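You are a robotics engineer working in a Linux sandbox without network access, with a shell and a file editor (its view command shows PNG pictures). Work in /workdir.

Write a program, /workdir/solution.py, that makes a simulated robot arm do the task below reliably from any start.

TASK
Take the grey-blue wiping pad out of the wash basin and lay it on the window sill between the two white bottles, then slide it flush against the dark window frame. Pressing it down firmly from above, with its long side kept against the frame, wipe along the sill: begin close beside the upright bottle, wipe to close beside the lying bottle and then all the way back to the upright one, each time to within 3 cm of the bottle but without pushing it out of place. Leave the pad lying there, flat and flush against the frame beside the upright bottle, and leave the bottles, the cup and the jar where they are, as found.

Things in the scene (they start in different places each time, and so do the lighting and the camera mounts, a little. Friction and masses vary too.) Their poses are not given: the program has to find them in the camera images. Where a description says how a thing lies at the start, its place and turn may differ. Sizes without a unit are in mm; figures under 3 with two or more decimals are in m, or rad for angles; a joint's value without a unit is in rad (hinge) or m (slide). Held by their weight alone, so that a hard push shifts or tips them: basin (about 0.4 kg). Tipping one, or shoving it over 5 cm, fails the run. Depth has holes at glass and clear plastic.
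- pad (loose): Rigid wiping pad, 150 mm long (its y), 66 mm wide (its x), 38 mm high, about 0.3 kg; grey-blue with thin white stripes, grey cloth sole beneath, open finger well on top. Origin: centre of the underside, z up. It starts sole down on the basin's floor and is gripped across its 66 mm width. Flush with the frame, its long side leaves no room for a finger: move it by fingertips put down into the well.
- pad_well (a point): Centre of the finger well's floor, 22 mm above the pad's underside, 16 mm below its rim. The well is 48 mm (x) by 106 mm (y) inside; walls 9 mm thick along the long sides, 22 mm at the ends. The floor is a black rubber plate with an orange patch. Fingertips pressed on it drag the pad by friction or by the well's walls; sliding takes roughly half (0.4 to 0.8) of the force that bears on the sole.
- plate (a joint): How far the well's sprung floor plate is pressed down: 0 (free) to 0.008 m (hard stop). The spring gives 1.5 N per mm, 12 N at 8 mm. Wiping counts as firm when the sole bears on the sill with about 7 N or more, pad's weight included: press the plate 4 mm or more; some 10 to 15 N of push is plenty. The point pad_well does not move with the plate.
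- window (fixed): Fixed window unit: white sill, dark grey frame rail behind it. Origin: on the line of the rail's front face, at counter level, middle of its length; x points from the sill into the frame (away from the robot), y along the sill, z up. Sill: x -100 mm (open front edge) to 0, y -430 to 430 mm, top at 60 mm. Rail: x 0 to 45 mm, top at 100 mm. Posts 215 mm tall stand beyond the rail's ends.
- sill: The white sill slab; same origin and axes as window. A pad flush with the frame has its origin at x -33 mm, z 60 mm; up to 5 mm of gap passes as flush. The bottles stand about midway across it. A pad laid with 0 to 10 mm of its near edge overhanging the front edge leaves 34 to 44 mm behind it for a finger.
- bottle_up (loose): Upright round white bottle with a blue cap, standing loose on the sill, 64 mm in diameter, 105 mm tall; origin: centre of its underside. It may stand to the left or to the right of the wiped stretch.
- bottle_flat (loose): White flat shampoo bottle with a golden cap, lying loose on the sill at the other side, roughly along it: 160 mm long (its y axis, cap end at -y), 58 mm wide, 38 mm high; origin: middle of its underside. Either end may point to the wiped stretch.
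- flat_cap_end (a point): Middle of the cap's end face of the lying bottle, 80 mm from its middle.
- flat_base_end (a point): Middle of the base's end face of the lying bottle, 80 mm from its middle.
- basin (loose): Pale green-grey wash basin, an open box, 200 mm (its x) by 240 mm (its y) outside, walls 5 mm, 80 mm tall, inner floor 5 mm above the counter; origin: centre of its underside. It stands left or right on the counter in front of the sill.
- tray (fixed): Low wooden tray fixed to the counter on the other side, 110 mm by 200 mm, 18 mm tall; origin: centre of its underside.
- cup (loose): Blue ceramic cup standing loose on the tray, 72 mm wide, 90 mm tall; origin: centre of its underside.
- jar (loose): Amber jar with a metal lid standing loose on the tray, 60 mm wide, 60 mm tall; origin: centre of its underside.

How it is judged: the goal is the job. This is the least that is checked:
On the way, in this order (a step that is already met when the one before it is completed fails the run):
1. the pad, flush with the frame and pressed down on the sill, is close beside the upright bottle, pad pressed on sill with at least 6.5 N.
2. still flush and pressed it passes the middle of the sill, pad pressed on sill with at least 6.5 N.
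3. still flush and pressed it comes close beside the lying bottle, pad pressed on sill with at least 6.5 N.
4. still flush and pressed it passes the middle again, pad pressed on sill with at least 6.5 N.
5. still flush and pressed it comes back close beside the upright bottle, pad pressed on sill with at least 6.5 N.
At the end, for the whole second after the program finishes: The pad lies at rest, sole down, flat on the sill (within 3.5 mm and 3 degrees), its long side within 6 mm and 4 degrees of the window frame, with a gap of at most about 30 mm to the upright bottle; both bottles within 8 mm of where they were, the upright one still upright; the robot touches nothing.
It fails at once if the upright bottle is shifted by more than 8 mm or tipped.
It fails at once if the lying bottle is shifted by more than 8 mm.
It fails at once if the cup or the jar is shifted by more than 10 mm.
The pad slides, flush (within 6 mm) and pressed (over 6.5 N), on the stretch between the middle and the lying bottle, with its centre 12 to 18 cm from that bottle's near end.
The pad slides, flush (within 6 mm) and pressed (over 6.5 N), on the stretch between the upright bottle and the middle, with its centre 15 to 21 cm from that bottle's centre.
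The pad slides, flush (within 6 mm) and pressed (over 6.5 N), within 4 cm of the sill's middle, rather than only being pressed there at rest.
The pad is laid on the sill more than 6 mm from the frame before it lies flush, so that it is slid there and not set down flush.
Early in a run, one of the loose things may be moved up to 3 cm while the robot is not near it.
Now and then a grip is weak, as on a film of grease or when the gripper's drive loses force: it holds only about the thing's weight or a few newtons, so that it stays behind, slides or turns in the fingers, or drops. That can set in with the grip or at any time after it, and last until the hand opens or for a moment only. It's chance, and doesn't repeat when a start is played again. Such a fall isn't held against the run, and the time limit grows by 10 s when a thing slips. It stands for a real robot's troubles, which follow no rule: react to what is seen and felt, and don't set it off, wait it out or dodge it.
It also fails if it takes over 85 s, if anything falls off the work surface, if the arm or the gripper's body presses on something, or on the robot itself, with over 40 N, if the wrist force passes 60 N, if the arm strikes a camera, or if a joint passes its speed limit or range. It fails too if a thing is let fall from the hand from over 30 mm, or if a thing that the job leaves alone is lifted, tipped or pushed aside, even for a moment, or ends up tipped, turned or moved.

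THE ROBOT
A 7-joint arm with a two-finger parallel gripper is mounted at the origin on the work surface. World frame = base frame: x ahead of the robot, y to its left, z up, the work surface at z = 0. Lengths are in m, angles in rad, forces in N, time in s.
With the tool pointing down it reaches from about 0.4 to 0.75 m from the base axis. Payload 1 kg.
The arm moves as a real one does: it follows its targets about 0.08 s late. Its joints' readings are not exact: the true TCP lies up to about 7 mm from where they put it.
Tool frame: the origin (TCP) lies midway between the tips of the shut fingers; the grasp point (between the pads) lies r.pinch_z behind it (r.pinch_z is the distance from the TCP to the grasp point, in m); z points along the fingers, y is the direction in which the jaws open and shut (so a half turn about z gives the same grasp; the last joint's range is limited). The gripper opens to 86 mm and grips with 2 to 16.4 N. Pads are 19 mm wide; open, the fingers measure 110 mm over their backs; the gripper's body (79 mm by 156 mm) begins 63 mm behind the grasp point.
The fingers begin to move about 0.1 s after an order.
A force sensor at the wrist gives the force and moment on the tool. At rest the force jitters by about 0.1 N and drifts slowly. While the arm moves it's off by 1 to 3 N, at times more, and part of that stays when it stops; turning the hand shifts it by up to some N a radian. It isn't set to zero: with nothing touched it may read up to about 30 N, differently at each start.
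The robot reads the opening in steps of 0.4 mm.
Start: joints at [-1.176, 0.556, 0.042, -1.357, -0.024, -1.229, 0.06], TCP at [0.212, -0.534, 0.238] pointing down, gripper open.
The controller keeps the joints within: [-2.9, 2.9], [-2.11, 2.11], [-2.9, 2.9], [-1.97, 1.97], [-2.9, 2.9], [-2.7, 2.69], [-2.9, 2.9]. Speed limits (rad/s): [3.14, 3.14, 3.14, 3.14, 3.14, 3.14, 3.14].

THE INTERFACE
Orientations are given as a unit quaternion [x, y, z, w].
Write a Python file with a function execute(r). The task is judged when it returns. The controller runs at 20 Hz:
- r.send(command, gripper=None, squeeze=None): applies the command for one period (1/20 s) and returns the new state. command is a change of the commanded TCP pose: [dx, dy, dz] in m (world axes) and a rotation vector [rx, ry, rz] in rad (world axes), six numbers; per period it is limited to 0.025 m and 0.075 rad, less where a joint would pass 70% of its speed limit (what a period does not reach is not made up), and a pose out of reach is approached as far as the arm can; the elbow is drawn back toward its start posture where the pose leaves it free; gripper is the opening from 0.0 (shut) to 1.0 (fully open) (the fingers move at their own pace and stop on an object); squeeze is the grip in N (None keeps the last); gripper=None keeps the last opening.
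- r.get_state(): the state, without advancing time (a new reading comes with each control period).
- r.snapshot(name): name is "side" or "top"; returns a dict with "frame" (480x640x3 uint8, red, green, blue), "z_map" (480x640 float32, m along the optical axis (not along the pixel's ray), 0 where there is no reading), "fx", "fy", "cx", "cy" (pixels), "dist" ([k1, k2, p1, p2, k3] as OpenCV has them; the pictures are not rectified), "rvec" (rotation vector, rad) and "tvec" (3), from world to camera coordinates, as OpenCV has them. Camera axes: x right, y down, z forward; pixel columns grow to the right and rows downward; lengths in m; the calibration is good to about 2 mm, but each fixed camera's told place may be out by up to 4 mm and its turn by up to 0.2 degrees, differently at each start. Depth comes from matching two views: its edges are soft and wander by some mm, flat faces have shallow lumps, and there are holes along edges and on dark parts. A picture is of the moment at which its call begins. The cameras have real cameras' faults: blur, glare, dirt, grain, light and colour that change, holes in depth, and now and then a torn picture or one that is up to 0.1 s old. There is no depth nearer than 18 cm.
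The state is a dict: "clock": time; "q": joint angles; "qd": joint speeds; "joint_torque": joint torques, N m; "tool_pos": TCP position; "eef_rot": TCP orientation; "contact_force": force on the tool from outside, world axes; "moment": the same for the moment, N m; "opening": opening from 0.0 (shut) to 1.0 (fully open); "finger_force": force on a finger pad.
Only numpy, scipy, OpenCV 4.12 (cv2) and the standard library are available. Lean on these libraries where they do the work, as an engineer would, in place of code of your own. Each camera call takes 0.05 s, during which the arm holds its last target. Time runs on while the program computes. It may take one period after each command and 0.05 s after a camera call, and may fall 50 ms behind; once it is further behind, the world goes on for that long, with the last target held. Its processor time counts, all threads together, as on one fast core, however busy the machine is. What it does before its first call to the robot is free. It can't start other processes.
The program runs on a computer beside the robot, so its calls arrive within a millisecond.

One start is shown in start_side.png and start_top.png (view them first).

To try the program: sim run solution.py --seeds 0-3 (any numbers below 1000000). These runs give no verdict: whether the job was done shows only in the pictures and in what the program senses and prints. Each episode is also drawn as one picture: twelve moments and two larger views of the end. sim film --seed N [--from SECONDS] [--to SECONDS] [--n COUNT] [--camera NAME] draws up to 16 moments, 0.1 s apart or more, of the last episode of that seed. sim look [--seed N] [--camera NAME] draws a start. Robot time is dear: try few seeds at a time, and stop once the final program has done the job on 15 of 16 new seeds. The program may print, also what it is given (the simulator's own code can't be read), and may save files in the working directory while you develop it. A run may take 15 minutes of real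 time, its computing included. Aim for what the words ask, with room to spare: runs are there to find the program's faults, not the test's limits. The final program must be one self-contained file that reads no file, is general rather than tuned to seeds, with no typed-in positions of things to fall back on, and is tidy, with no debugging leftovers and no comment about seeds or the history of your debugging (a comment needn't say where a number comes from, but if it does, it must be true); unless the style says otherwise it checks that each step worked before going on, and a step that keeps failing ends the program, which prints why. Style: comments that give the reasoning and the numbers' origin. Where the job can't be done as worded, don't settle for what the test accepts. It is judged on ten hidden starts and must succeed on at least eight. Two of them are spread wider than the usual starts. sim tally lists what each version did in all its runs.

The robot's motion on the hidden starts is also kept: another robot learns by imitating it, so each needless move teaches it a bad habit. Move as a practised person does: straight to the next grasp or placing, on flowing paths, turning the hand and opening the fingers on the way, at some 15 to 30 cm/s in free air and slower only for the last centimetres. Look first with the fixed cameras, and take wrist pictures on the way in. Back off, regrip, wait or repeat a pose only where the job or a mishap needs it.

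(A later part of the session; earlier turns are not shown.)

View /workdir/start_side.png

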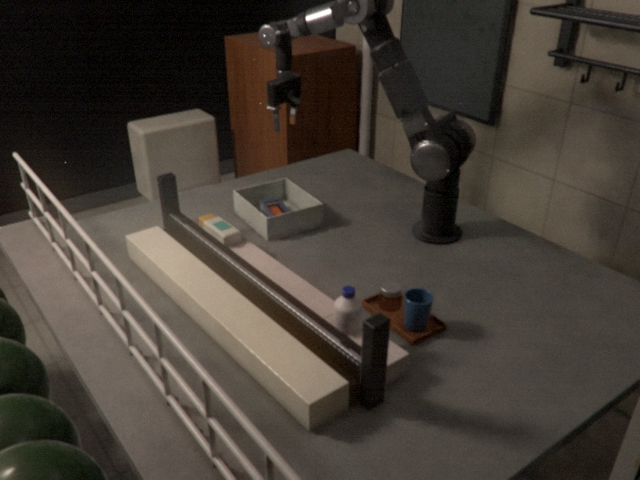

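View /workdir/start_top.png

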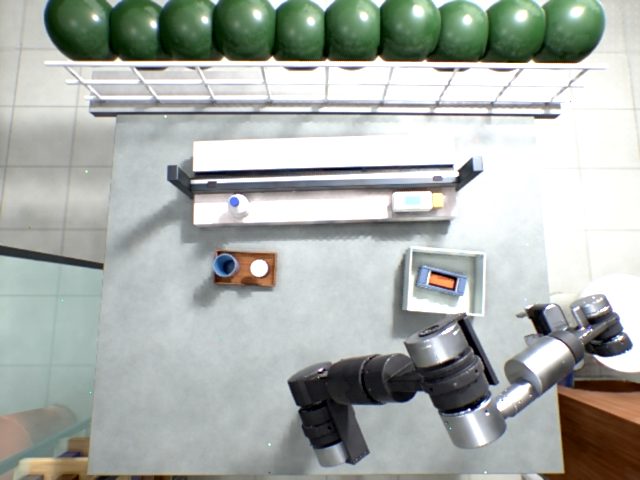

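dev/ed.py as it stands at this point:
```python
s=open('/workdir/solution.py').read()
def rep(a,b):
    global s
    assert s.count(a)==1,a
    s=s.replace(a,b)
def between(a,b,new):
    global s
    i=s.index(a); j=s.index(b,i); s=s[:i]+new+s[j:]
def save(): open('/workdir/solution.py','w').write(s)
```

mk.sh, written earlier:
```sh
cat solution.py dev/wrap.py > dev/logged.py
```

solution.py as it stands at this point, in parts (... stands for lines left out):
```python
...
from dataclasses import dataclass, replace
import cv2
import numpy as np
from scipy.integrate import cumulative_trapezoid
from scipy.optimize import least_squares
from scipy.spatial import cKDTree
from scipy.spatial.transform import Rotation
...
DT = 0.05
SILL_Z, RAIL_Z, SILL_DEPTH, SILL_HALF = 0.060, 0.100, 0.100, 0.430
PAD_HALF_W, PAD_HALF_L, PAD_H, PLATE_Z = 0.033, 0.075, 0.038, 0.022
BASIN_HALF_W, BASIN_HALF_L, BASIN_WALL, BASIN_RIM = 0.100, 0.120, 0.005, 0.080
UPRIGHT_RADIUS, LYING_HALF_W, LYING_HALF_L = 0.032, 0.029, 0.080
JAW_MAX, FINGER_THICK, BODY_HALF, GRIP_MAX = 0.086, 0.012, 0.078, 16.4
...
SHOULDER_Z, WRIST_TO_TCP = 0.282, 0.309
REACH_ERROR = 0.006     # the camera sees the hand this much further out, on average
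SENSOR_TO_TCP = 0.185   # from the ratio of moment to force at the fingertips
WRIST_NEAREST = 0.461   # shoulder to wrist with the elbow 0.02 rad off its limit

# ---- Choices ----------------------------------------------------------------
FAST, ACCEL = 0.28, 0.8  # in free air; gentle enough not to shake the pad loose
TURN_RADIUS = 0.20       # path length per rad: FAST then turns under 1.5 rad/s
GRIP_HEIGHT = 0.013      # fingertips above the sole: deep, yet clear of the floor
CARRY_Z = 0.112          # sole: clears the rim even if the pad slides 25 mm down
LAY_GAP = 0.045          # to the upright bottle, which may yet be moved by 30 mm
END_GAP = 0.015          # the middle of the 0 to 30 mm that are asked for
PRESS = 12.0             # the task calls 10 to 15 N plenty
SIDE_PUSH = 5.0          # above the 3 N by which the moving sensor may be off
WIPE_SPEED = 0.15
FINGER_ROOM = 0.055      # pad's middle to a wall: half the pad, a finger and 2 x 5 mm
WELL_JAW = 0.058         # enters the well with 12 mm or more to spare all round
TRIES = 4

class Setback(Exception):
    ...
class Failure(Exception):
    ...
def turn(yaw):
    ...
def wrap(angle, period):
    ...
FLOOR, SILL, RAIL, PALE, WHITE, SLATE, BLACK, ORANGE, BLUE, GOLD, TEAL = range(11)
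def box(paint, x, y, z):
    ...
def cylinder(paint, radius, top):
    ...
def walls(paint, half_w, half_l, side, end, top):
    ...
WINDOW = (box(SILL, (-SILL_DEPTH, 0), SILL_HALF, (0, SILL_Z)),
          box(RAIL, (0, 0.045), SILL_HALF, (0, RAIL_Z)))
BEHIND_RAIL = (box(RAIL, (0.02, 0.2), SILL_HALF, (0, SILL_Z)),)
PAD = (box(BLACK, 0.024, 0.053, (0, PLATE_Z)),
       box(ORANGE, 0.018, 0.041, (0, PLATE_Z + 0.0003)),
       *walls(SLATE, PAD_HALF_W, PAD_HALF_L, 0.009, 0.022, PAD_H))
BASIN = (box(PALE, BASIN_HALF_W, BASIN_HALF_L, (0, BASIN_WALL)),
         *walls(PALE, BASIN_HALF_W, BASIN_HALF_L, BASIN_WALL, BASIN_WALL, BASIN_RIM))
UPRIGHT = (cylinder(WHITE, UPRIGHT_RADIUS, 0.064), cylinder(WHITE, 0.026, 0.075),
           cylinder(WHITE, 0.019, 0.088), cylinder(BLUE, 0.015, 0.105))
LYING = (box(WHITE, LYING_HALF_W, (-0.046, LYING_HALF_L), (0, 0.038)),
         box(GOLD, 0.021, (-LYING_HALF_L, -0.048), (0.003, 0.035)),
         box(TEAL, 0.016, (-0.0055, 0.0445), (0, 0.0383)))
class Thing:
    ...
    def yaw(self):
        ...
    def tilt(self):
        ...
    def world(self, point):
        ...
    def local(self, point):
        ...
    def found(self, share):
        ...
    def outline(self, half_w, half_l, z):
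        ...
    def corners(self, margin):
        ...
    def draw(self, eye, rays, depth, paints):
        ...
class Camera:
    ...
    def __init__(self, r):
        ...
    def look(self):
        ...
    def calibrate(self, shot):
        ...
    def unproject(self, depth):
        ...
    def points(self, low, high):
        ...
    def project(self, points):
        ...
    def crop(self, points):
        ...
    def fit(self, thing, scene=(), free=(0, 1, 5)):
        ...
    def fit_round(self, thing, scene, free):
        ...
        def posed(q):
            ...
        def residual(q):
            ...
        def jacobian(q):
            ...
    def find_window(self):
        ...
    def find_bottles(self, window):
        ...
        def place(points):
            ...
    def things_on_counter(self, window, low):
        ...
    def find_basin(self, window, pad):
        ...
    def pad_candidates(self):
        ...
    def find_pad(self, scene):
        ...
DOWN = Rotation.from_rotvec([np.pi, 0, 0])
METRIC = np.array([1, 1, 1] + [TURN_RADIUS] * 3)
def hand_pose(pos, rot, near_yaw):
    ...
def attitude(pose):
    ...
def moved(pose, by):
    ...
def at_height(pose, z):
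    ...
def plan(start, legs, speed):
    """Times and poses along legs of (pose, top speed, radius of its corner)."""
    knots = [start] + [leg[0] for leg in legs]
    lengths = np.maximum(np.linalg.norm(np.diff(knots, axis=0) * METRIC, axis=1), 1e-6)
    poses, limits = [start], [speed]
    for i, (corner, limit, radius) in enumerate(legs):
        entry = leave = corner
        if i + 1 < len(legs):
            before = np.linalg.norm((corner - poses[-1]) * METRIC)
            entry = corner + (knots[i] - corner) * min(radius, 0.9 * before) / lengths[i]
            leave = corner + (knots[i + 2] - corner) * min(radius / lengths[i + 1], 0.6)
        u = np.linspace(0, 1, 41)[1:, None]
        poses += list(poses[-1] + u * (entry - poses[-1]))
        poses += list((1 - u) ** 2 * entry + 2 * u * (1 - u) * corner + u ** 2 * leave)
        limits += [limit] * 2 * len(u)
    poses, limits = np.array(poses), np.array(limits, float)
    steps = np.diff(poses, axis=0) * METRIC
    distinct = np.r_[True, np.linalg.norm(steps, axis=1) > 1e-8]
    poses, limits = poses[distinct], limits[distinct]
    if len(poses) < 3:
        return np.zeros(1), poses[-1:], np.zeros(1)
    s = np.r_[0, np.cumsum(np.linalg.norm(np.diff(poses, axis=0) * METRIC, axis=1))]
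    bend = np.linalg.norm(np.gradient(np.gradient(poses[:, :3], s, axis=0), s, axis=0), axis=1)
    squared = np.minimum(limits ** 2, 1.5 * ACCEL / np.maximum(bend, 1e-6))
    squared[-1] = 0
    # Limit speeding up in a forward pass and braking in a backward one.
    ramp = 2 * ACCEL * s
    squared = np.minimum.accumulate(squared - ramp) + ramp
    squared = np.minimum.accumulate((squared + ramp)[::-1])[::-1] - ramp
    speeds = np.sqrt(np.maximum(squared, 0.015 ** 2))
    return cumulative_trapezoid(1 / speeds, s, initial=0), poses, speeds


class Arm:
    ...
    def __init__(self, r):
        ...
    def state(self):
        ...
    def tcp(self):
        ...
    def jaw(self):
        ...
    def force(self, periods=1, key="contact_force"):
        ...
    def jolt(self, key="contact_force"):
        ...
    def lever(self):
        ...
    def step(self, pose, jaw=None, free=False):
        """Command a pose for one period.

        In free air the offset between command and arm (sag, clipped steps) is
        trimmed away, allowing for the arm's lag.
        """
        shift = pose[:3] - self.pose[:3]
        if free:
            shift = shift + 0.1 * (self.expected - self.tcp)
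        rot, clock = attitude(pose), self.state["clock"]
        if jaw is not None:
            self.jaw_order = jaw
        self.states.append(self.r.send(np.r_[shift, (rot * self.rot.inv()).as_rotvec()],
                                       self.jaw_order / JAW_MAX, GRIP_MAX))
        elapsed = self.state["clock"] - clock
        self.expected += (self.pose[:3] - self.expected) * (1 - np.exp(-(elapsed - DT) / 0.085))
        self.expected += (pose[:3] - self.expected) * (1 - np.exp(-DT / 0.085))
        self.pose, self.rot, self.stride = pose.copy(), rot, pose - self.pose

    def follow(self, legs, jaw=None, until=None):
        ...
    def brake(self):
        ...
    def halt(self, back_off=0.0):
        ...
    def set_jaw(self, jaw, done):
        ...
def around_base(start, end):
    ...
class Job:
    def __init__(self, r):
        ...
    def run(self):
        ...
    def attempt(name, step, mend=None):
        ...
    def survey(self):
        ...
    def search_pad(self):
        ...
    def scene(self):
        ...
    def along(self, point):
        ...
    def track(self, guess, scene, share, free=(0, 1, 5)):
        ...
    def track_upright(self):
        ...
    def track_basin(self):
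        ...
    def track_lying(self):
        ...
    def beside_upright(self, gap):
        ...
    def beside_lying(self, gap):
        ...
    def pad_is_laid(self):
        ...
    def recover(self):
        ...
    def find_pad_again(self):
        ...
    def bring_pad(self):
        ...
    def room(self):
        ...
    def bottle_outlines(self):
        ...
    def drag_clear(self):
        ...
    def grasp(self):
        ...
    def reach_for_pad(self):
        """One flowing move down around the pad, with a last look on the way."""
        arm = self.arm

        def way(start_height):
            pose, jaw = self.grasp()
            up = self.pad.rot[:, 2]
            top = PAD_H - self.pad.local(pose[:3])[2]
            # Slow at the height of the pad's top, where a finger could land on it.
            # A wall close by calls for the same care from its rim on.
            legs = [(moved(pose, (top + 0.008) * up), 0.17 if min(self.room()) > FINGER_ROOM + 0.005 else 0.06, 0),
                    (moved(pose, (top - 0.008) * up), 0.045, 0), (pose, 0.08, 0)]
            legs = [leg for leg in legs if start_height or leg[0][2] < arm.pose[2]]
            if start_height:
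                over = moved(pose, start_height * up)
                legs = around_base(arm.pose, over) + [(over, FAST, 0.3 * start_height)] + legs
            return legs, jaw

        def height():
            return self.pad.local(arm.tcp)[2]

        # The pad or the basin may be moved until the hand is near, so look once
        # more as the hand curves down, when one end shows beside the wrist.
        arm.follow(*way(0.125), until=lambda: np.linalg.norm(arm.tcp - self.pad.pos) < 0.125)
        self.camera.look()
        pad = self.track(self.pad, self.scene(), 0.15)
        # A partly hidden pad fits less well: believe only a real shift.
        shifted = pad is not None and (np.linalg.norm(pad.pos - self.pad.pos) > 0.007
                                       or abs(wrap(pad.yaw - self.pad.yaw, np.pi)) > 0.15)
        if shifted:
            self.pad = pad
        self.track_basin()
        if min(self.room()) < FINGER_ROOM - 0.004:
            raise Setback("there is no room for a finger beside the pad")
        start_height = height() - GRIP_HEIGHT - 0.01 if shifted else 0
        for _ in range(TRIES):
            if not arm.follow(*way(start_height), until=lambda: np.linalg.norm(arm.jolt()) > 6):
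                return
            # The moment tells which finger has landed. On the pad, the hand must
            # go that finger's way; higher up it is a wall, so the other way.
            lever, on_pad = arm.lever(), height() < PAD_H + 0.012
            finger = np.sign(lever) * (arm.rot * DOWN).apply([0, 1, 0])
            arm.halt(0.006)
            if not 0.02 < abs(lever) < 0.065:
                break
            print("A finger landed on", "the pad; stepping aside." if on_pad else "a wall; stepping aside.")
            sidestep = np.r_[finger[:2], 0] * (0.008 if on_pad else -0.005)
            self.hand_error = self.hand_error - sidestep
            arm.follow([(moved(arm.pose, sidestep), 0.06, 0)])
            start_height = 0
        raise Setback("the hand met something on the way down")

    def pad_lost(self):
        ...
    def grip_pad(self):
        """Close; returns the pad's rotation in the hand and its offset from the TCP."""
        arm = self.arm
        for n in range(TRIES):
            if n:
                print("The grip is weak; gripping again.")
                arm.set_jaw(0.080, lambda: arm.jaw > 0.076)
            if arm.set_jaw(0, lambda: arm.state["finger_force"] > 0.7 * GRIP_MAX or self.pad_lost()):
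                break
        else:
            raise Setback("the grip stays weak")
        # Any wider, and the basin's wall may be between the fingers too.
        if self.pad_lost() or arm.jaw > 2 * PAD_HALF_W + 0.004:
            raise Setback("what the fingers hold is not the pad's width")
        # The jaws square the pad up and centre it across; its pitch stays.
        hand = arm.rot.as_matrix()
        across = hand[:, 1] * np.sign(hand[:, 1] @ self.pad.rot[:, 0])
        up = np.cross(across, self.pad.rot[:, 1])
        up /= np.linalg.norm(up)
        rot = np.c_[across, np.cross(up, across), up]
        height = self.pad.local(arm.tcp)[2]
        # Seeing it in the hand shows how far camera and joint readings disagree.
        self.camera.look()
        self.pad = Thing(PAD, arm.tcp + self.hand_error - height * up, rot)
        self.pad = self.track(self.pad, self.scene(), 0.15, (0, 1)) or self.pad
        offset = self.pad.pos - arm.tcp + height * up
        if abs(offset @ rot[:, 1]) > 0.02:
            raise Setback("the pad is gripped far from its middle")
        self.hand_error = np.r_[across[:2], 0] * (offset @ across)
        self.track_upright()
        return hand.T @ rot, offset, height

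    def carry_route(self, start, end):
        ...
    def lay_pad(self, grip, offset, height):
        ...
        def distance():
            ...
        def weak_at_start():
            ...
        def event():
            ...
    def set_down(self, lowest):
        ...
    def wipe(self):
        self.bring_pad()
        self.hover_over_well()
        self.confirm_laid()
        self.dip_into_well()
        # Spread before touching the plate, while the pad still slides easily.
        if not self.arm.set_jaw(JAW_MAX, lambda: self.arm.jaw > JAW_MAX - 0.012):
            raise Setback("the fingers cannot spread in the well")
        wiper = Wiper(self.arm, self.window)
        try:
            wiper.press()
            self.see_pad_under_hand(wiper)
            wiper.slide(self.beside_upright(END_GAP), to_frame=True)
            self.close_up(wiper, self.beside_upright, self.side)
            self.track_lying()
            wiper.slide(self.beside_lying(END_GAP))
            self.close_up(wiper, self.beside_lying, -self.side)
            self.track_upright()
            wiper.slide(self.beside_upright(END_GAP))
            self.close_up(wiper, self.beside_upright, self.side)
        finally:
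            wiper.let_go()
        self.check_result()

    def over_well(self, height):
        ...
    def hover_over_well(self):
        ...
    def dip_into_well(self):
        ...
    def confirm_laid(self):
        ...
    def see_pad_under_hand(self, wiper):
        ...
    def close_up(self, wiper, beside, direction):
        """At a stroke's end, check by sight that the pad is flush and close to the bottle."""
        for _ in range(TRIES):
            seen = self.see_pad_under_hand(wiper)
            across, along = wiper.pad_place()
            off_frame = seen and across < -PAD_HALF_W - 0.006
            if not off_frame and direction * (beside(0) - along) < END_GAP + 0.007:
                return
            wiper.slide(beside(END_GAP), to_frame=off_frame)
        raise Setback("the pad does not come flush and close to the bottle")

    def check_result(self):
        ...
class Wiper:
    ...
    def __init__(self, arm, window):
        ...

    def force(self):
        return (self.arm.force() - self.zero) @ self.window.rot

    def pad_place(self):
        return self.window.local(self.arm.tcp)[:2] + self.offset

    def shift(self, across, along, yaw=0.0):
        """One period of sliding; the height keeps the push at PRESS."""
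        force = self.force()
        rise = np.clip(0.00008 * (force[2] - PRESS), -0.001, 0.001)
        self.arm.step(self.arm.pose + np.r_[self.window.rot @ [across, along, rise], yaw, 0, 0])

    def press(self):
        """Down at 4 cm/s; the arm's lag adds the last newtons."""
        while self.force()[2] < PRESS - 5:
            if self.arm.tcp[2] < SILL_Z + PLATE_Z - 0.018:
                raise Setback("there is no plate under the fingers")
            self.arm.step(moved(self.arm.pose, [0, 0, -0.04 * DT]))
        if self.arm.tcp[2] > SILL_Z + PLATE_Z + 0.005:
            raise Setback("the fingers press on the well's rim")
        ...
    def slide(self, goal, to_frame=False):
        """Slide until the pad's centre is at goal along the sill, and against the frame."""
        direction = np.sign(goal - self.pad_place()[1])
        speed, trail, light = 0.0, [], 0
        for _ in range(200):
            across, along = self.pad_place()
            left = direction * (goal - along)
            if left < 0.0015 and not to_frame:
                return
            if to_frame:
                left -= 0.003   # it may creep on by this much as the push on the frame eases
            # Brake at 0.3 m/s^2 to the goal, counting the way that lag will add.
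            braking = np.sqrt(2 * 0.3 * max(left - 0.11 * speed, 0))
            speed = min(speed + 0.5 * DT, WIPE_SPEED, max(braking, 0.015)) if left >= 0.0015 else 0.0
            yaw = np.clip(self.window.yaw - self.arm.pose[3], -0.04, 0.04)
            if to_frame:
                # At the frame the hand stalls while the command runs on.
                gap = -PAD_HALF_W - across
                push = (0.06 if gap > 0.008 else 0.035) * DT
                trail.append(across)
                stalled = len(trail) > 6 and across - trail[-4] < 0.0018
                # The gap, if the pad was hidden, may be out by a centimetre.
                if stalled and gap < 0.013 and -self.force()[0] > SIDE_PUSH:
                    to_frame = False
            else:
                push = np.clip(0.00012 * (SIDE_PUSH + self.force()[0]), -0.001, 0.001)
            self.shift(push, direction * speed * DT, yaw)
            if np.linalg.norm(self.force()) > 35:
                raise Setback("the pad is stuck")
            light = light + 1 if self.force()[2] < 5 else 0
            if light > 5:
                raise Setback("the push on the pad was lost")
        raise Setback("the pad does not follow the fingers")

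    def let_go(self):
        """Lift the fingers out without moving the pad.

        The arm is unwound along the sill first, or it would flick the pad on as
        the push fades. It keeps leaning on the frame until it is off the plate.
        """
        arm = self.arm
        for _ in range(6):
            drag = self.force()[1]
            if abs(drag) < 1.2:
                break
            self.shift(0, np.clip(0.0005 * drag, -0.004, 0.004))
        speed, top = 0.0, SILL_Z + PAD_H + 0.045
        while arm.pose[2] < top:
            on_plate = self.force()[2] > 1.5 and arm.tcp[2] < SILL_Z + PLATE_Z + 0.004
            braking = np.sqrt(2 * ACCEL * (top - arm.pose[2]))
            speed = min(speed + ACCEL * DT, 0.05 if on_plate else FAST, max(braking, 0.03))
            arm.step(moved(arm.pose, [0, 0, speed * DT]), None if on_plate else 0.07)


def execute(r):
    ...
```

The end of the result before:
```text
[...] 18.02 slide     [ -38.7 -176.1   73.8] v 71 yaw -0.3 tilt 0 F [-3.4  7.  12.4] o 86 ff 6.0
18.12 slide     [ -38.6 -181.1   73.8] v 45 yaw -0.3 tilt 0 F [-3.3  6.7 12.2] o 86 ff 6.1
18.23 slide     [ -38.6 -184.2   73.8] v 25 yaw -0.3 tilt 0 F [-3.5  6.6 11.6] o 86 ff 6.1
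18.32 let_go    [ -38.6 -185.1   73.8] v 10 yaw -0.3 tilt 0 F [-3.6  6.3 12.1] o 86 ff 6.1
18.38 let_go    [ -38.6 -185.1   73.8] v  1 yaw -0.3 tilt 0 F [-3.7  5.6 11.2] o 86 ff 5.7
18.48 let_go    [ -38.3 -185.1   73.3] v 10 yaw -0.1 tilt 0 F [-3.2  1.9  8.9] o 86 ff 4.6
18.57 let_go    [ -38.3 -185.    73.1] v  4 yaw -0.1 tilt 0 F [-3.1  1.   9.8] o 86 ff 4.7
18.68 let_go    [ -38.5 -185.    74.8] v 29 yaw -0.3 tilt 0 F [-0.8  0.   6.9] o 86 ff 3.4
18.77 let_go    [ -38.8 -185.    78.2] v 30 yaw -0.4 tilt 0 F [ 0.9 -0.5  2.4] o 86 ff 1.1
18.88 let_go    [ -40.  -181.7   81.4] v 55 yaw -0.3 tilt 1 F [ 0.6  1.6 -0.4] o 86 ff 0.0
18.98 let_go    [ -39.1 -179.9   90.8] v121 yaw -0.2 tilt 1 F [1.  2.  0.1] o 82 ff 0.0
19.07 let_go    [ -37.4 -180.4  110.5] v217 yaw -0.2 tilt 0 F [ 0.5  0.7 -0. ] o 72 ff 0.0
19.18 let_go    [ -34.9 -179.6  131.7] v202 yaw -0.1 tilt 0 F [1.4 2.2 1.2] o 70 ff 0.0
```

```bash
cd /workdir/dev; python3 - <<'E'
from ed import *
between("        # Any wider, and the basin","        offset = self.pad.pos",'''        hand, lay = arm.rot.as_matrix(), self.pad.rot
        across = hand[:, 1] * np.sign(hand[:, 1] @ lay[:, 0])
        # Leaning fingers span the 25 mm they overlap the pad at a slant. Any
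        # wider than that, and the basin's wall may be between them too.
        if self.pad_lost() or arm.jaw > 2 * PAD_HALF_W + 0.004 + 0.025 * abs(across @ lay[:, 2]):
            raise Setback("what the fingers hold is not the pad's width")
        # The jaws have turned the pad square and centred it across. Seeing it
        # there shows how far the camera and the joints' readings disagree.
        height = self.pad.local(arm.tcp)[2]
        up = lay[:, 2]
        lay = turn(wrap(np.arctan2(across[1], across[0]) - self.pad.yaw, 2 * np.pi)) @ lay
        self.pad = Thing(PAD, arm.tcp + self.hand_error - height * up, lay)
        self.camera.look()
        self.pad = self.track(self.pad, self.scene(), 0.15, (0, 1)) or self.pad
''')
rep("offset @ rot[:, 1]","offset @ lay[:, 1]")
rep('''        return hand.T @ rot, offset, height''','''        # Sill and jaws will square up its roll, but its pitch in the hand stays.
        square = Rotation.align_vectors([across, lay[:, 1]], np.eye(3)[:2], weights=[np.inf, 1])[0]
        return hand.T @ square.as_matrix(), offset, height''')
rep('''"""Close; returns the pad's rotation in the hand and its offset from the TCP."""''','''"""Close; returns the pad's rotation in the hand, its offset and the grip's height."""''')
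between("    def shift(self","        self.arm.step(self.arm.pose + np.r_",'''    def shift(self, across, along, yaw=0.0):
        """One period of sliding; the height keeps the push within PRESS_BAND.

        It backs off only slowly: the joints stick, then give way all at once.
        """
        push = self.force()[2]
        excess = push - np.clip(push, *PRESS_BAND)
        rise = excess * (0.00004 if excess > 0 else 0.00012)
''')
rep("PRESS = 12.0             # the task calls 10 to 15 N plenty","PRESS_BAND = 11.5, 15.0  # the task calls 10 to 15 N plenty")
rep("PRESS - 5","PRESS_BAND[0] - 4.5")
rep("END_GAP = 0.015          # the middle","END_GAP = 0.014          # near the middle")
rep("END_GAP + 0.007","END_GAP + 0.008")
rep("abs(drag) < 1.2","abs(drag) < 1.8"); rep("0.0005 * drag","0.0004 * drag")
rep("np.clip(0.0004 * drag, -0.004, 0.004)","np.clip(0.0004 * drag, -0.003, 0.003)")
rep('''                push = np.clip(0.00012 * (SIDE''','''                # With the arm's give, this mends a tenth of the error each period.
                push = np.clip(0.00012 * (SIDE''')
rep('''            looked = False''' if False else '''        if min(self.room()) < FINGER_ROOM - 0.004:''','''        if min(self.room()) < FINGER_ROOM - 0.004:   # 4 mm less, so that noise alone does not stop it''')
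rep("        self.bring_pad()\n        self.hover","        self.bring_pad()   # does nothing unless a setback has left the pad elsewhere\n        self.hover")
rep('''        self.expected += (self.pose[:3]''','''        # A first-order lag of 0.085 s, in which a look counts as a held command.
        self.expected += (self.pose[:3]''')
rep('''    """Times and poses along legs''','''    """Times, poses and speeds along legs''')
save()
E
cd ..; sh dev/mk.sh; cat dev/logged.py - > dev/lean.py <<'E'
WRIST_NEAREST=0.505
E
sim run dev/lean.py --seeds 21,26; sed -n '1,/^class Arm/p' solution.py
```

```text
seed 21: ran (21.23 s, 0.23 s of it while the program computed)
  peaks (forces smoothed over 0.04 s; joint_speed as a share of its limit): {'wrist_N': 29.69, 'joint_speed': 0.35}
  printed:
    Done: the pad lies -1 mm from the frame and 15 mm from the upright bottle.
    data/run_221499_17947.pkl t=18.3 pad0 [295.8 315.5]
    4.7 pad [-278.6  244.3] d[ 1.6 -0.3] 0.52/0.97 | 4.7 basin [-273.   248.6] d[-0.1 -0.4] 0.38/0.79 | 5.9 pad [-277.2  244.9] d[4.1 0.5] 0.41/0.98 | 5.9 up [ -54.  -276.8] d[0.4 0. ] 0.93/0.91 | 7.8 up [ -55.2 -276. ] d[-1.1  0.9] 0.98/0.89 | 11.5 pad [ -64.5 -128.4] d[ 5.3 -1.8] 0.08/0.92 | 12.4 pad [ -33.6 -149.4] d[-0.4  4.9] 0.08/1.00 | 12.4 ly [-52.8 305.4] d[-0.5 -0.4] 0.99/0.90 | 14.8 pad [-34.1 133.9] d[ 2.2 -1.9] 0.14/0.97 | 14.8 up [ -54.3 -275.8] d[0.9 0.1] 0.97/0.95 | 17.3 pad None | 18.3 pad [ -32.4 -154. ] d[-0.8 -0. ] 0.10/0.77
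    slide: press(2*ff) min 10.1 max 29.8 q4 min -1.928 q7 max 1.51
    CLEAR VIEW: frame gap -0.4 bottle gap 14.0 yaw -0.9 seen 0.97 match 0.99; up moved [-0.1 -0.7]; lying moved [0.2 0.1] 0.99
seed 26: ran (22.01 s, 0.26 s of it while the program computed)
  peaks (forces smoothed over 0.04 s; joint_speed as a share of its limit): {'wrist_N': 27.96, 'joint_speed': 0.35}
  printed:
    Done: the pad lies -2 mm from the frame and 21 mm from the upright bottle.
    data/run_221499_17948.pkl t=18.7 pad0 [308.4 286.1]
    4.5 pad [-277.1  316.5] d[-0.1  0.4] 0.52/0.96 | 4.5 basin [-278.4  325.9] d[-0.3  0.2] 0.30/0.86 | 5.7 pad [-277.1  316.5] d[-0. -0.] 0.41/0.97 | 5.7 up [ -54.8 -293.9] d[ 0.9 -1. ] 0.96/0.92 | 7.9 up [ -55.3 -293.8] d[-0.5  0.1] 0.90/0.90 | 11.7 pad None | 12.7 pad None | 12.7 ly [-53.  299.9] d[-0.1 -0.1] 1.00/0.88 | 15.2 pad [-33.1 123.3] d[ 1.1 -6.5] 0.08/0.96 | 15.2 up [ -55.3 -293.8] d[0. 0.] 0.94/0.94 | 17.7 pad None | 18.7 pad [ -31.1 -165.9] d[-0.8  5.7] 0.12/0.82
    slide: press(2*ff) min 9.7 max 25.6 q4 min -1.927 q7 max 1.66
    CLEAR VIEW: frame gap -0.6 bottle gap 19.8 yaw -0.4 seen 0.98 match 0.98; up moved [0.3 0.3]; lying moved [ 0.  -0.2] 0.99
seed 21 drawn, picture: /workdir/pics/film_41_21.png
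seed 26 drawn, picture: /workdir/pics/film_41_26.png
2 run
"""Take the pad from the basin, lay it on the sill and wipe between the bottles.

Seeing: everything is located in the top camera by fitting small solid models
to its depth and colour. Depth still works in glare, colour has sharper edges.

Moving: the pad is gripped across its width and laid on the sill clear of the
frame. The hand then turns a quarter turn and spreads its fingers in the well,
so that the end walls drive the pad if friction does not. Pressing down and
against the frame is force controlled; the strokes' ends come from the camera.

Units: m, rad, N, s. "Across" and "along" are the window's x and y.
"""
from dataclasses import dataclass, replace

import cv2
import numpy as np
from scipy.integrate import cumulative_trapezoid
from scipy.optimize import least_squares
from scipy.spatial import cKDTree
from scipy.spatial.transform import Rotation

# ---- Dimensions from the task description -----------------------------------
DT = 0.05
SILL_Z, RAIL_Z, SILL_DEPTH, SILL_HALF = 0.060, 0.100, 0.100, 0.430
PAD_HALF_W, PAD_HALF_L, PAD_H, PLATE_Z = 0.033, 0.075, 0.038, 0.022
BASIN_HALF_W, BASIN_HALF_L, BASIN_WALL, BASIN_RIM = 0.100, 0.120, 0.005, 0.080
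UPRIGHT_RADIUS, LYING_HALF_W, LYING_HALF_L = 0.032, 0.029, 0.080
JAW_MAX, FINGER_THICK, BODY_HALF, GRIP_MAX = 0.086, 0.012, 0.078, 16.4

# ---- The arm, as measured in trial runs ------------------------------------
SHOULDER_Z, WRIST_TO_TCP = 0.282, 0.309
REACH_ERROR = 0.006     # the camera sees the hand this much further out, on average
SENSOR_TO_TCP = 0.185   # from the ratio of moment to force at the fingertips
WRIST_NEAREST = 0.461   # shoulder to wrist with the elbow 0.02 rad off its limit

# ---- Choices ----------------------------------------------------------------
FAST, ACCEL = 0.28, 0.8  # in free air; gentle enough not to shake the pad loose
TURN_RADIUS = 0.20       # path length per rad: FAST then turns under 1.5 rad/s
GRIP_HEIGHT = 0.013      # fingertips above the sole: deep, yet clear of the floor
CARRY_Z = 0.112          # sole: clears the rim even if the pad slides 25 mm down
LAY_GAP = 0.045          # to the upright bottle, which may yet be moved by 30 mm
END_GAP = 0.014          # near the middle of the 0 to 30 mm that are asked for
PRESS_BAND = 11.5, 15.0  # the task calls 10 to 15 N plenty
SIDE_PUSH = 5.0          # above the 3 N by which the moving sensor may be off
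WIPE_SPEED = 0.15
FINGER_ROOM = 0.055      # pad's middle to a wall: half the pad, a finger and 2 x 5 mm
WELL_JAW = 0.058         # enters the well with 12 mm or more to spare all round
TRIES = 4


class Setback(Exception):
    """A step did not work, but a fresh look and another try may mend that."""


class Failure(Exception):
    """The job cannot be continued."""


def turn(yaw):
    return Rotation.from_rotvec([0, 0, yaw]).as_matrix()


def wrap(angle, period):
    return (angle + period / 2) % period - period / 2


# ============================== Models of things ==============================
# Paints only say which surfaces share a colour. The colours themselves are
# read from each picture, because the lighting changes.
FLOOR, SILL, RAIL, PALE, WHITE, SLATE, BLACK, ORANGE, BLUE, GOLD, TEAL = range(11)


def box(paint, x, y, z):
    """A box from its three ranges; a single number a stands for -a to a."""
    ranges = [(-a, a) if np.isscalar(a) else a for a in (x, y, z)]
    return (paint, False, *np.float32(ranges).T)


def cylinder(paint, radius, top):
    return (paint, True, *box(paint, radius, radius, (0, top))[2:])


def walls(paint, half_w, half_l, side, end, top):
    """Four walls standing inside a rectangle, side and end being their thicknesses."""
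    return (box(paint, (half_w - side, half_w), half_l, (0, top)),
            box(paint, (-half_w, side - half_w), half_l, (0, top)),
            box(paint, half_w, (half_l - end, half_l), (0, top)),
            box(paint, half_w, (-half_l, end - half_l), (0, top)))


# Outer sizes are the task's; patch, label, caps and shoulder were measured in
# the pictures.
WINDOW = (box(SILL, (-SILL_DEPTH, 0), SILL_HALF, (0, SILL_Z)),
          box(RAIL, (0, 0.045), SILL_HALF, (0, RAIL_Z)))
BEHIND_RAIL = (box(RAIL, (0.02, 0.2), SILL_HALF, (0, SILL_Z)),)
PAD = (box(BLACK, 0.024, 0.053, (0, PLATE_Z)),
       box(ORANGE, 0.018, 0.041, (0, PLATE_Z + 0.0003)),
       *walls(SLATE, PAD_HALF_W, PAD_HALF_L, 0.009, 0.022, PAD_H))
BASIN = (box(PALE, BASIN_HALF_W, BASIN_HALF_L, (0, BASIN_WALL)),
         *walls(PALE, BASIN_HALF_W, BASIN_HALF_L, BASIN_WALL, BASIN_WALL, BASIN_RIM))
UPRIGHT = (cylinder(WHITE, UPRIGHT_RADIUS, 0.064), cylinder(WHITE, 0.026, 0.075),
           cylinder(WHITE, 0.019, 0.088), cylinder(BLUE, 0.015, 0.105))
LYING = (box(WHITE, LYING_HALF_W, (-0.046, LYING_HALF_L), (0, 0.038)),
         box(GOLD, 0.021, (-LYING_HALF_L, -0.048), (0.003, 0.035)),
         box(TEAL, 0.016, (-0.0055, 0.0445), (0, 0.0383)))


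@dataclass(frozen=True)
class Thing:
    """A model at a pose, with the evidence for it from its last fit."""
    solids: tuple
    pos: np.ndarray
    rot: np.ndarray
    seen: float = 0.0    # share of it that the camera had in view
    match: float = 0.0   # share of that part whose depth agrees with the model
    cost: float = 0.0    # mean misfit in depth and colour around it

    @property
    def yaw(self):
        return np.arctan2(self.rot[1, 0], self.rot[0, 0])

    @property
    def tilt(self):
        return np.arccos(min(self.rot[2, 2], 1.0))

    def world(self, point):
        return self.pos + np.asarray(point) @ self.rot.T

    def local(self, point):
        return (point - self.pos) @ self.rot

    def found(self, share):
        # Depth is poor on the steep, thin parts of everything but the pad.
        return self.seen >= share and self.match >= (0.72 if self.solids is PAD else 0.6)

    def outline(self, half_w, half_l, z):
        """Points 5 mm apart around a rectangle in its own frame."""
        xs, ys = np.arange(-half_w, half_w, 0.005), np.arange(-half_l, half_l, 0.005)
        return self.world([[x, k * half_l, z] for x in xs for k in (-1, 1)]
                          + [[k * half_w, y, z] for y in ys for k in (-1, 1)])

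    def corners(self, margin):
        grow = [margin, margin, 0]
        low = np.min([s[2] for s in self.solids], 0) - grow
        high = np.max([s[3] for s in self.solids], 0) + grow
        return self.world(np.where(list(np.ndindex(2, 2, 2)), high, low))

    def draw(self, eye, rays, depth, paints):
        """Ray-cast the thing into a depth and a paint image; returns new ones."""
        o = np.float32(self.local(eye))
        d = np.tensordot(np.float32(self.rot.T), rays, 1)
        inverse = 1 / np.where(d == 0, np.float32(1e-9), d)
        for paint, is_round, low, high in self.solids:
            a, b = (low - o)[:, None, None] * inverse, (high - o)[:, None, None] * inverse
            near, far = np.minimum(a, b).max(0), np.maximum(a, b).min(0)
            if is_round:
                dd, od = d[0] ** 2 + d[1] ** 2, o[0] * d[0] + o[1] * d[1]
                root = np.sqrt(np.maximum(od ** 2 - dd * (o[:2] @ o[:2] - high[0] ** 2), 0))
                near, far = np.maximum(near, (-od - root) / dd), np.minimum(far, (root - od) / dd)
            hit = (near < far) & (near < depth)
            depth, paints = np.where(hit, near, depth), np.where(hit, paint, paints)
        return depth, paints


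# =================================== Seeing ===================================
class Camera:
    """The top camera and its latest picture as world points."""

    def __init__(self, r):
        self.r, self.rays = r, None

    def look(self):
        self.shot = shot = self.r.snapshot("top")
        if self.rays is None:
            self.calibrate(shot)
        depth = np.where(shot["z_map"] > 0, shot["z_map"], np.nan)
        # Depth is off by some mm with a slight slope; the counter is at z = 0.
        x, y, z = self.unproject(depth)
        xs, ys, zs = x[::5, ::5], y[::5, ::5], z[::5, ::5]
        counter = (abs(zs) < 0.02) & (xs > 0.1) & (xs < 0.8) & (abs(ys) < 0.55)
        design, zs = np.c_[xs[counter], ys[counter], np.ones(counter.sum())], zs[counter]
        inliers = np.ones(len(zs), bool)
        for _ in range(3):
            plane = np.float32(np.linalg.lstsq(design[inliers], zs[inliers], rcond=None)[0])
            inliers = abs(design @ plane - zs) < 0.006
        self.depth = depth - (plane[0] * x + plane[1] * y + plane[2]) / self.rays[2]
        self.xyz = self.unproject(self.depth)
        # Lab's a and b ignore most of what shadows do.
        self.chroma = np.float32(cv2.cvtColor(shot["frame"], cv2.COLOR_RGB2LAB)[..., 1:]) - 128

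    def calibrate(self, shot):
        self.matrix = np.array([[shot["fx"], 0, shot["cx"]], [0, shot["fy"], shot["cy"]], [0, 0, 1]])
        rot = cv2.Rodrigues(shot["rvec"])[0]
        self.eye = -rot.T @ shot["tvec"]
        rows, cols = shot["z_map"].shape
        pixels = np.float32(np.mgrid[:rows, :cols][::-1].reshape(2, -1).T)
        ideal = cv2.undistortPoints(pixels[:, None], self.matrix, shot["dist"])[:, 0]
        self.rays = np.float32(rot.T @ np.c_[ideal, np.ones(len(ideal))].T).reshape(3, rows, cols)

    def unproject(self, depth):
        return np.float32(self.eye)[:, None, None] + self.rays * depth

    def points(self, low, high):
        """All world points between two heights."""
        return self.xyz[:, (self.xyz[2] > low) & (self.xyz[2] < high)].T

    def project(self, points):
        return cv2.projectPoints(np.float64(points), self.shot["rvec"], self.shot["tvec"],
                                 self.matrix, self.shot["dist"])[0][:, 0]

    def crop(self, points):
        uv = self.project(points)
        size = np.array(self.depth.shape[::-1])
        low = np.clip(uv.min(0), 0, size - 8).astype(int)
        high = np.clip(uv.max(0) + 1, low + 8, size).astype(int)
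        return np.s_[low[1]:high[1], low[0]:high[0]]

    def fit(self, thing, scene=(), free=(0, 1, 5)):
        """Refine a pose; free indexes (x, y, z, turns about x, y, z).

        One round covers about a centimetre, so a far start takes several.
        """
        for _ in range(8):
            thing, moved = self.fit_round(thing, scene, list(free))
            if moved < 0.003:
                break
        return thing

    def fit_round(self, thing, scene, free):
        corners = thing.corners(0.018)
        crop = self.crop(corners)
        rays = np.ascontiguousarray(self.rays[(..., *crop)])
        depth, chroma = self.depth[crop], self.chroma[crop]
        back = np.float32(-self.eye[2]) / rays[2], np.full(depth.shape, FLOOR)
        for other in scene:
            back = other.draw(self.eye, rays, *back)
        drawn, paints = thing.draw(self.eye, rays, *back)
        # Leave out what stands clearly above it (the arm, the basin's walls),
        # with the two pixels over which depth edges are smeared.
        above = self.xyz[2][crop] > corners[:, 2].max() + 0.022
        usable = np.isfinite(depth) & (cv2.dilate(np.uint8(above), np.ones((5, 5))) == 0)
        if (usable & (drawn < back[0])).sum() < 30:
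            return replace(thing, seen=0.0, match=0.0), 0.0
        palette = np.zeros((TEAL + 1, 2), np.float32)
        for paint in np.unique(paints[usable]):
            palette[paint] = np.median(chroma[usable & (paints == paint)], 0)

        # The parameters are scaled to mm of motion at the thing's ends.
        reach = np.linalg.norm(corners - thing.pos, axis=1).max()
        scale = 0.001 / np.array([1, 1, 1, reach, reach, reach])

        def posed(q):
            step = q @ np.diag(scale)[free]
            return replace(thing, pos=thing.pos + step[:3],
                           rot=Rotation.from_rotvec(step[3:]).as_matrix() @ thing.rot)

        def residual(q):
            # Blurred like the camera; a Lab step weighs like 1.5 mm of depth.
            z, paint = posed(q).draw(self.eye, rays, *back)
            dz = cv2.GaussianBlur(z, (0, 0), 1.3) - depth
            dc = cv2.GaussianBlur(palette[paint], (0, 0), 0.9) - chroma
            return np.r_[1000.0 * dz[usable], 1.5 * dc[usable].ravel()].astype(float)

        def jacobian(q):
            # Steps of most of a pixel (3 mm): finer ones would change no ray's hit.
            return np.stack([(residual(q + h) - residual(q - h)) / 4 for h in 2 * np.eye(len(q))], 1)

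        best = least_squares(residual, np.zeros(len(free)), jacobian, loss="soft_l1",
                             f_scale=6.0, x_scale=8.0, max_nfev=5, ftol=2e-3)
        thing = posed(best.x)
        body = thing.draw(self.eye, rays, *back)[0] < back[0] - 0.010
        errors = abs(best.fun[:usable.sum()])[body[usable]]
        thing = replace(thing, seen=len(errors) / max(body.sum(), 1),
                        match=np.sum(errors < 12) / max(len(errors), 1), cost=abs(best.fun).mean())
        return thing, abs(best.x).max() / 1000

    def find_window(self):
        """The rail is the straight band, 45 mm wide, with most points at its height."""
        rail = self.points(RAIL_Z - 0.008, RAIL_Z + 0.008)
        rail = rail[(rail[:, 0] > 0.3) & (np.hypot(rail[:, 0], rail[:, 1]) < 1.0)]
        edges, bands = np.arange(0.3, 1.0, 0.003), []
        for yaw in np.radians(np.arange(-30, 31)):
            counts = np.convolve(np.histogram(rail @ turn(yaw)[:, 0], edges)[0], np.ones(15), "valid")
            bands.append((counts.max(), yaw, edges[counts.argmax()]))
        count, yaw, front = max(bands)
        if count < 500:
            raise Setback("the window's rail is not to be seen")
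        sill = self.points(SILL_Z - 0.012, RAIL_Z + 0.008) @ turn(yaw)
        along = sill[(abs(sill[:, 0] - front) < 0.015) & (abs(sill[:, 1]) < 0.7), 1]
        pos = turn(yaw) @ [front, np.percentile(along, [1, 99]).mean(), 0]
        window = self.fit(Thing(WINDOW, pos, turn(yaw)), [Thing(BEHIND_RAIL, pos, turn(yaw))])
        if not window.found(0.4):
            raise Setback("the window does not fit its model")
        return window

    def find_bottles(self, window):
        """On the sill only the upright bottle rises above 135 mm."""
        p = window.local(self.points(0.085, 0.18))
        p = p[(p[:, 0] > -SILL_DEPTH) & (p[:, 0] < -0.015) & (abs(p[:, 1]) < SILL_HALF)]
        tall = p[p[:, 2] > 0.135]
        if len(tall) < 20:
            raise Setback("the upright bottle is not to be seen")
        low = p[(p[:, 2] < 0.11) & (abs(p[:, 1] - np.median(tall[:, 1])) > 0.1)]
        if len(low) < 100:
            raise Setback("the lying bottle is not to be seen")

        def place(points):
            return window.world([*np.median(points[:, :2], 0), SILL_Z])

        upright = self.fit(Thing(UPRIGHT, place(tall), window.rot), [window], (0, 1))
        # Either end may be the cap.
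        lying = min((self.fit(Thing(LYING, place(low), window.rot @ turn(yaw)), [window]) for yaw in (0, np.pi)),
                    key=lambda bottle: bottle.cost)
        if not (upright.found(0.5) and lying.found(0.5)):
            raise Setback("the bottles do not fit their models")
        return upright, lying

    def things_on_counter(self, window, low):
        """Points higher than low before the sill, leaving out the arm and its smeared edge."""
        x, y, z = self.xyz
        arm = cv2.dilate(np.uint8(z > 0.18), np.ones((13, 13))) > 0
        points = self.xyz[:, (z > low) & ~arm & (x > 0.15) & (abs(y) < 0.6)].T
        return points[window.local(points)[:, 0] < -SILL_DEPTH - 0.008]

    def find_basin(self, window, pad):
        """Its walls are what stands around the pad; none is over 0.2 m from it."""
        points = self.things_on_counter(window, 0.03)[:, :2]
        centre, size, degrees = cv2.minAreaRect(points[np.linalg.norm(points - pad.pos[:2], axis=1) < 0.2])
        yaw = np.radians(degrees + 90 * (size[0] > size[1]))
        return self.fit(Thing(BASIN, np.r_[centre, 0], turn(yaw)), [window, pad])

    def pad_candidates(self):
        """Blobs that may be the pad, each as its world points.

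        It is the only broad thing some 35 mm above the counter. Where it has
        fallen on something else, its orange patch gives it away.
        """
        x, y, z = self.xyz
        within = (x > 0.1) & (np.hypot(x, y) < 0.8)
        raised = cv2.morphologyEx(np.uint8((z > 0.016) & (z < 0.055) & within),
                                  cv2.MORPH_CLOSE, np.ones((3, 3)))
        raised = cv2.morphologyEx(raised, cv2.MORPH_OPEN,
                                  cv2.getStructuringElement(cv2.MORPH_ELLIPSE, (13, 13)))
        a, b = cv2.split(cv2.GaussianBlur(self.chroma, (0, 0), 1))
        orange = np.uint8((a > 10) & (b > 10) & within & (z > 0.016) & (z < 0.14))
        for mask, sizes in ((raised, (400, 1500)), (orange, (80, 500))):
            _, labels, stats, _ = cv2.connectedComponentsWithStats(mask)
            for k in np.flatnonzero((stats[:, 4] > sizes[0]) & (stats[:, 4] < sizes[1])):
                yield self.xyz[:, (labels == k) & np.isfinite(z)].T

    def find_pad(self, scene):
        """The pad wherever it lies with its well upward, or None."""
        guesses = []
        for points in self.pad_candidates():
            centre = points.mean(0)
            normal, _, length = np.linalg.eigh(np.cov(points.T))[1].T
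            normal = normal * np.sign(normal[2])
            rot = np.c_[np.cross(length, normal), length, normal]
            guesses.append(Thing(PAD, centre - PLATE_Z * normal, rot))
            level = SILL_Z if centre[2] > SILL_Z else BASIN_WALL
            pad = self.fit(Thing(PAD, np.r_[centre[:2], level], turn(guesses[-1].yaw)), scene)
            if pad.found(0.5) and pad.match > 0.88:
                return pad
        for guess in guesses:
            pad = self.fit(guess, scene, range(6))
            if pad.found(0.5):
                # A slight tilt is only the depth's lumpiness.
                return pad if pad.tilt > 0.08 else replace(pad, rot=turn(pad.yaw))
        return None


# =================================== Moving ===================================
# A hand pose is (x, y, z, yaw, pitch, roll); zero angles point the tool down
# with the jaws along the world's y, and pitch turns about the jaws' axis.
DOWN = Rotation.from_rotvec([np.pi, 0, 0])
METRIC = np.array([1, 1, 1] + [TURN_RADIUS] * 3)


def hand_pose(pos, rot, near_yaw):
    """The pose for a rotation from tool-down, its yaw the one nearest near_yaw."""
    yaw, roll, pitch = Rotation.from_matrix(rot).as_euler("ZXY")
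    return np.r_[pos, near_yaw + wrap(yaw - near_yaw, 2 * np.pi), pitch, roll]


def attitude(pose):
    """The pose's rotation from tool-down, leaning outward where it has to.

    Near the base the elbow cannot fold enough for an upright hand (0.45 m at
    counter height), so the wrist is swung out about the fingertips.
    """
    rot = Rotation.from_euler("ZXY", pose[[3, 5, 4]])
    outward = np.r_[pose[:2], 0] / np.hypot(*pose[:2])
    leans = Rotation.from_rotvec(np.outer(np.arange(0, 0.6, 0.002), np.cross([0, 0, 1], outward)))
    wrists = pose[:3] + (leans * rot).apply([0, 0, WRIST_TO_TCP]) - [0, 0, SHOULDER_Z]
    return leans[np.argmax(np.linalg.norm(wrists, axis=1) >= WRIST_NEAREST)] * rot


def moved(pose, by):
    return pose + np.r_[by, 0, 0, 0]


def at_height(pose, z):
    return np.r_[pose[:2], z, pose[3:]]


def plan(start, legs, speed):
    """Times, poses and speeds along legs of (pose, top speed, radius of its corner)."""
    knots = [start] + [leg[0] for leg in legs]
    lengths = np.maximum(np.linalg.norm(np.diff(knots, axis=0) * METRIC, axis=1), 1e-6)
    poses, limits = [start], [speed]
    for i, (corner, limit, radius) in enumerate(legs):
        entry = leave = corner
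        if i + 1 < len(legs):
            before = np.linalg.norm((corner - poses[-1]) * METRIC)
            entry = corner + (knots[i] - corner) * min(radius, 0.9 * before) / lengths[i]
            leave = corner + (knots[i + 2] - corner) * min(radius / lengths[i + 1], 0.6)
        u = np.linspace(0, 1, 41)[1:, None]
        poses += list(poses[-1] + u * (entry - poses[-1]))
        poses += list((1 - u) ** 2 * entry + 2 * u * (1 - u) * corner + u ** 2 * leave)
        limits += [limit] * 2 * len(u)
    poses, limits = np.array(poses), np.array(limits, float)
    steps = np.diff(poses, axis=0) * METRIC
    distinct = np.r_[True, np.linalg.norm(steps, axis=1) > 1e-8]
    poses, limits = poses[distinct], limits[distinct]
    if len(poses) < 3:
        return np.zeros(1), poses[-1:], np.zeros(1)
    s = np.r_[0, np.cumsum(np.linalg.norm(np.diff(poses, axis=0) * METRIC, axis=1))]
    bend = np.linalg.norm(np.gradient(np.gradient(poses[:, :3], s, axis=0), s, axis=0), axis=1)
    squared = np.minimum(limits ** 2, 1.5 * ACCEL / np.maximum(bend, 1e-6))
    squared[-1] = 0
    # Limit speeding up in a forward pass and braking in a backward one.
    ramp = 2 * ACCEL * s
    squared = np.minimum.accumulate(squared - ramp) + ramp
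    squared = np.minimum.accumulate((squared + ramp)[::-1])[::-1] - ramp
    speeds = np.sqrt(np.maximum(squared, 0.015 ** 2))
    return cumulative_trapezoid(1 / speeds, s, initial=0), poses, speeds


class Arm:
```

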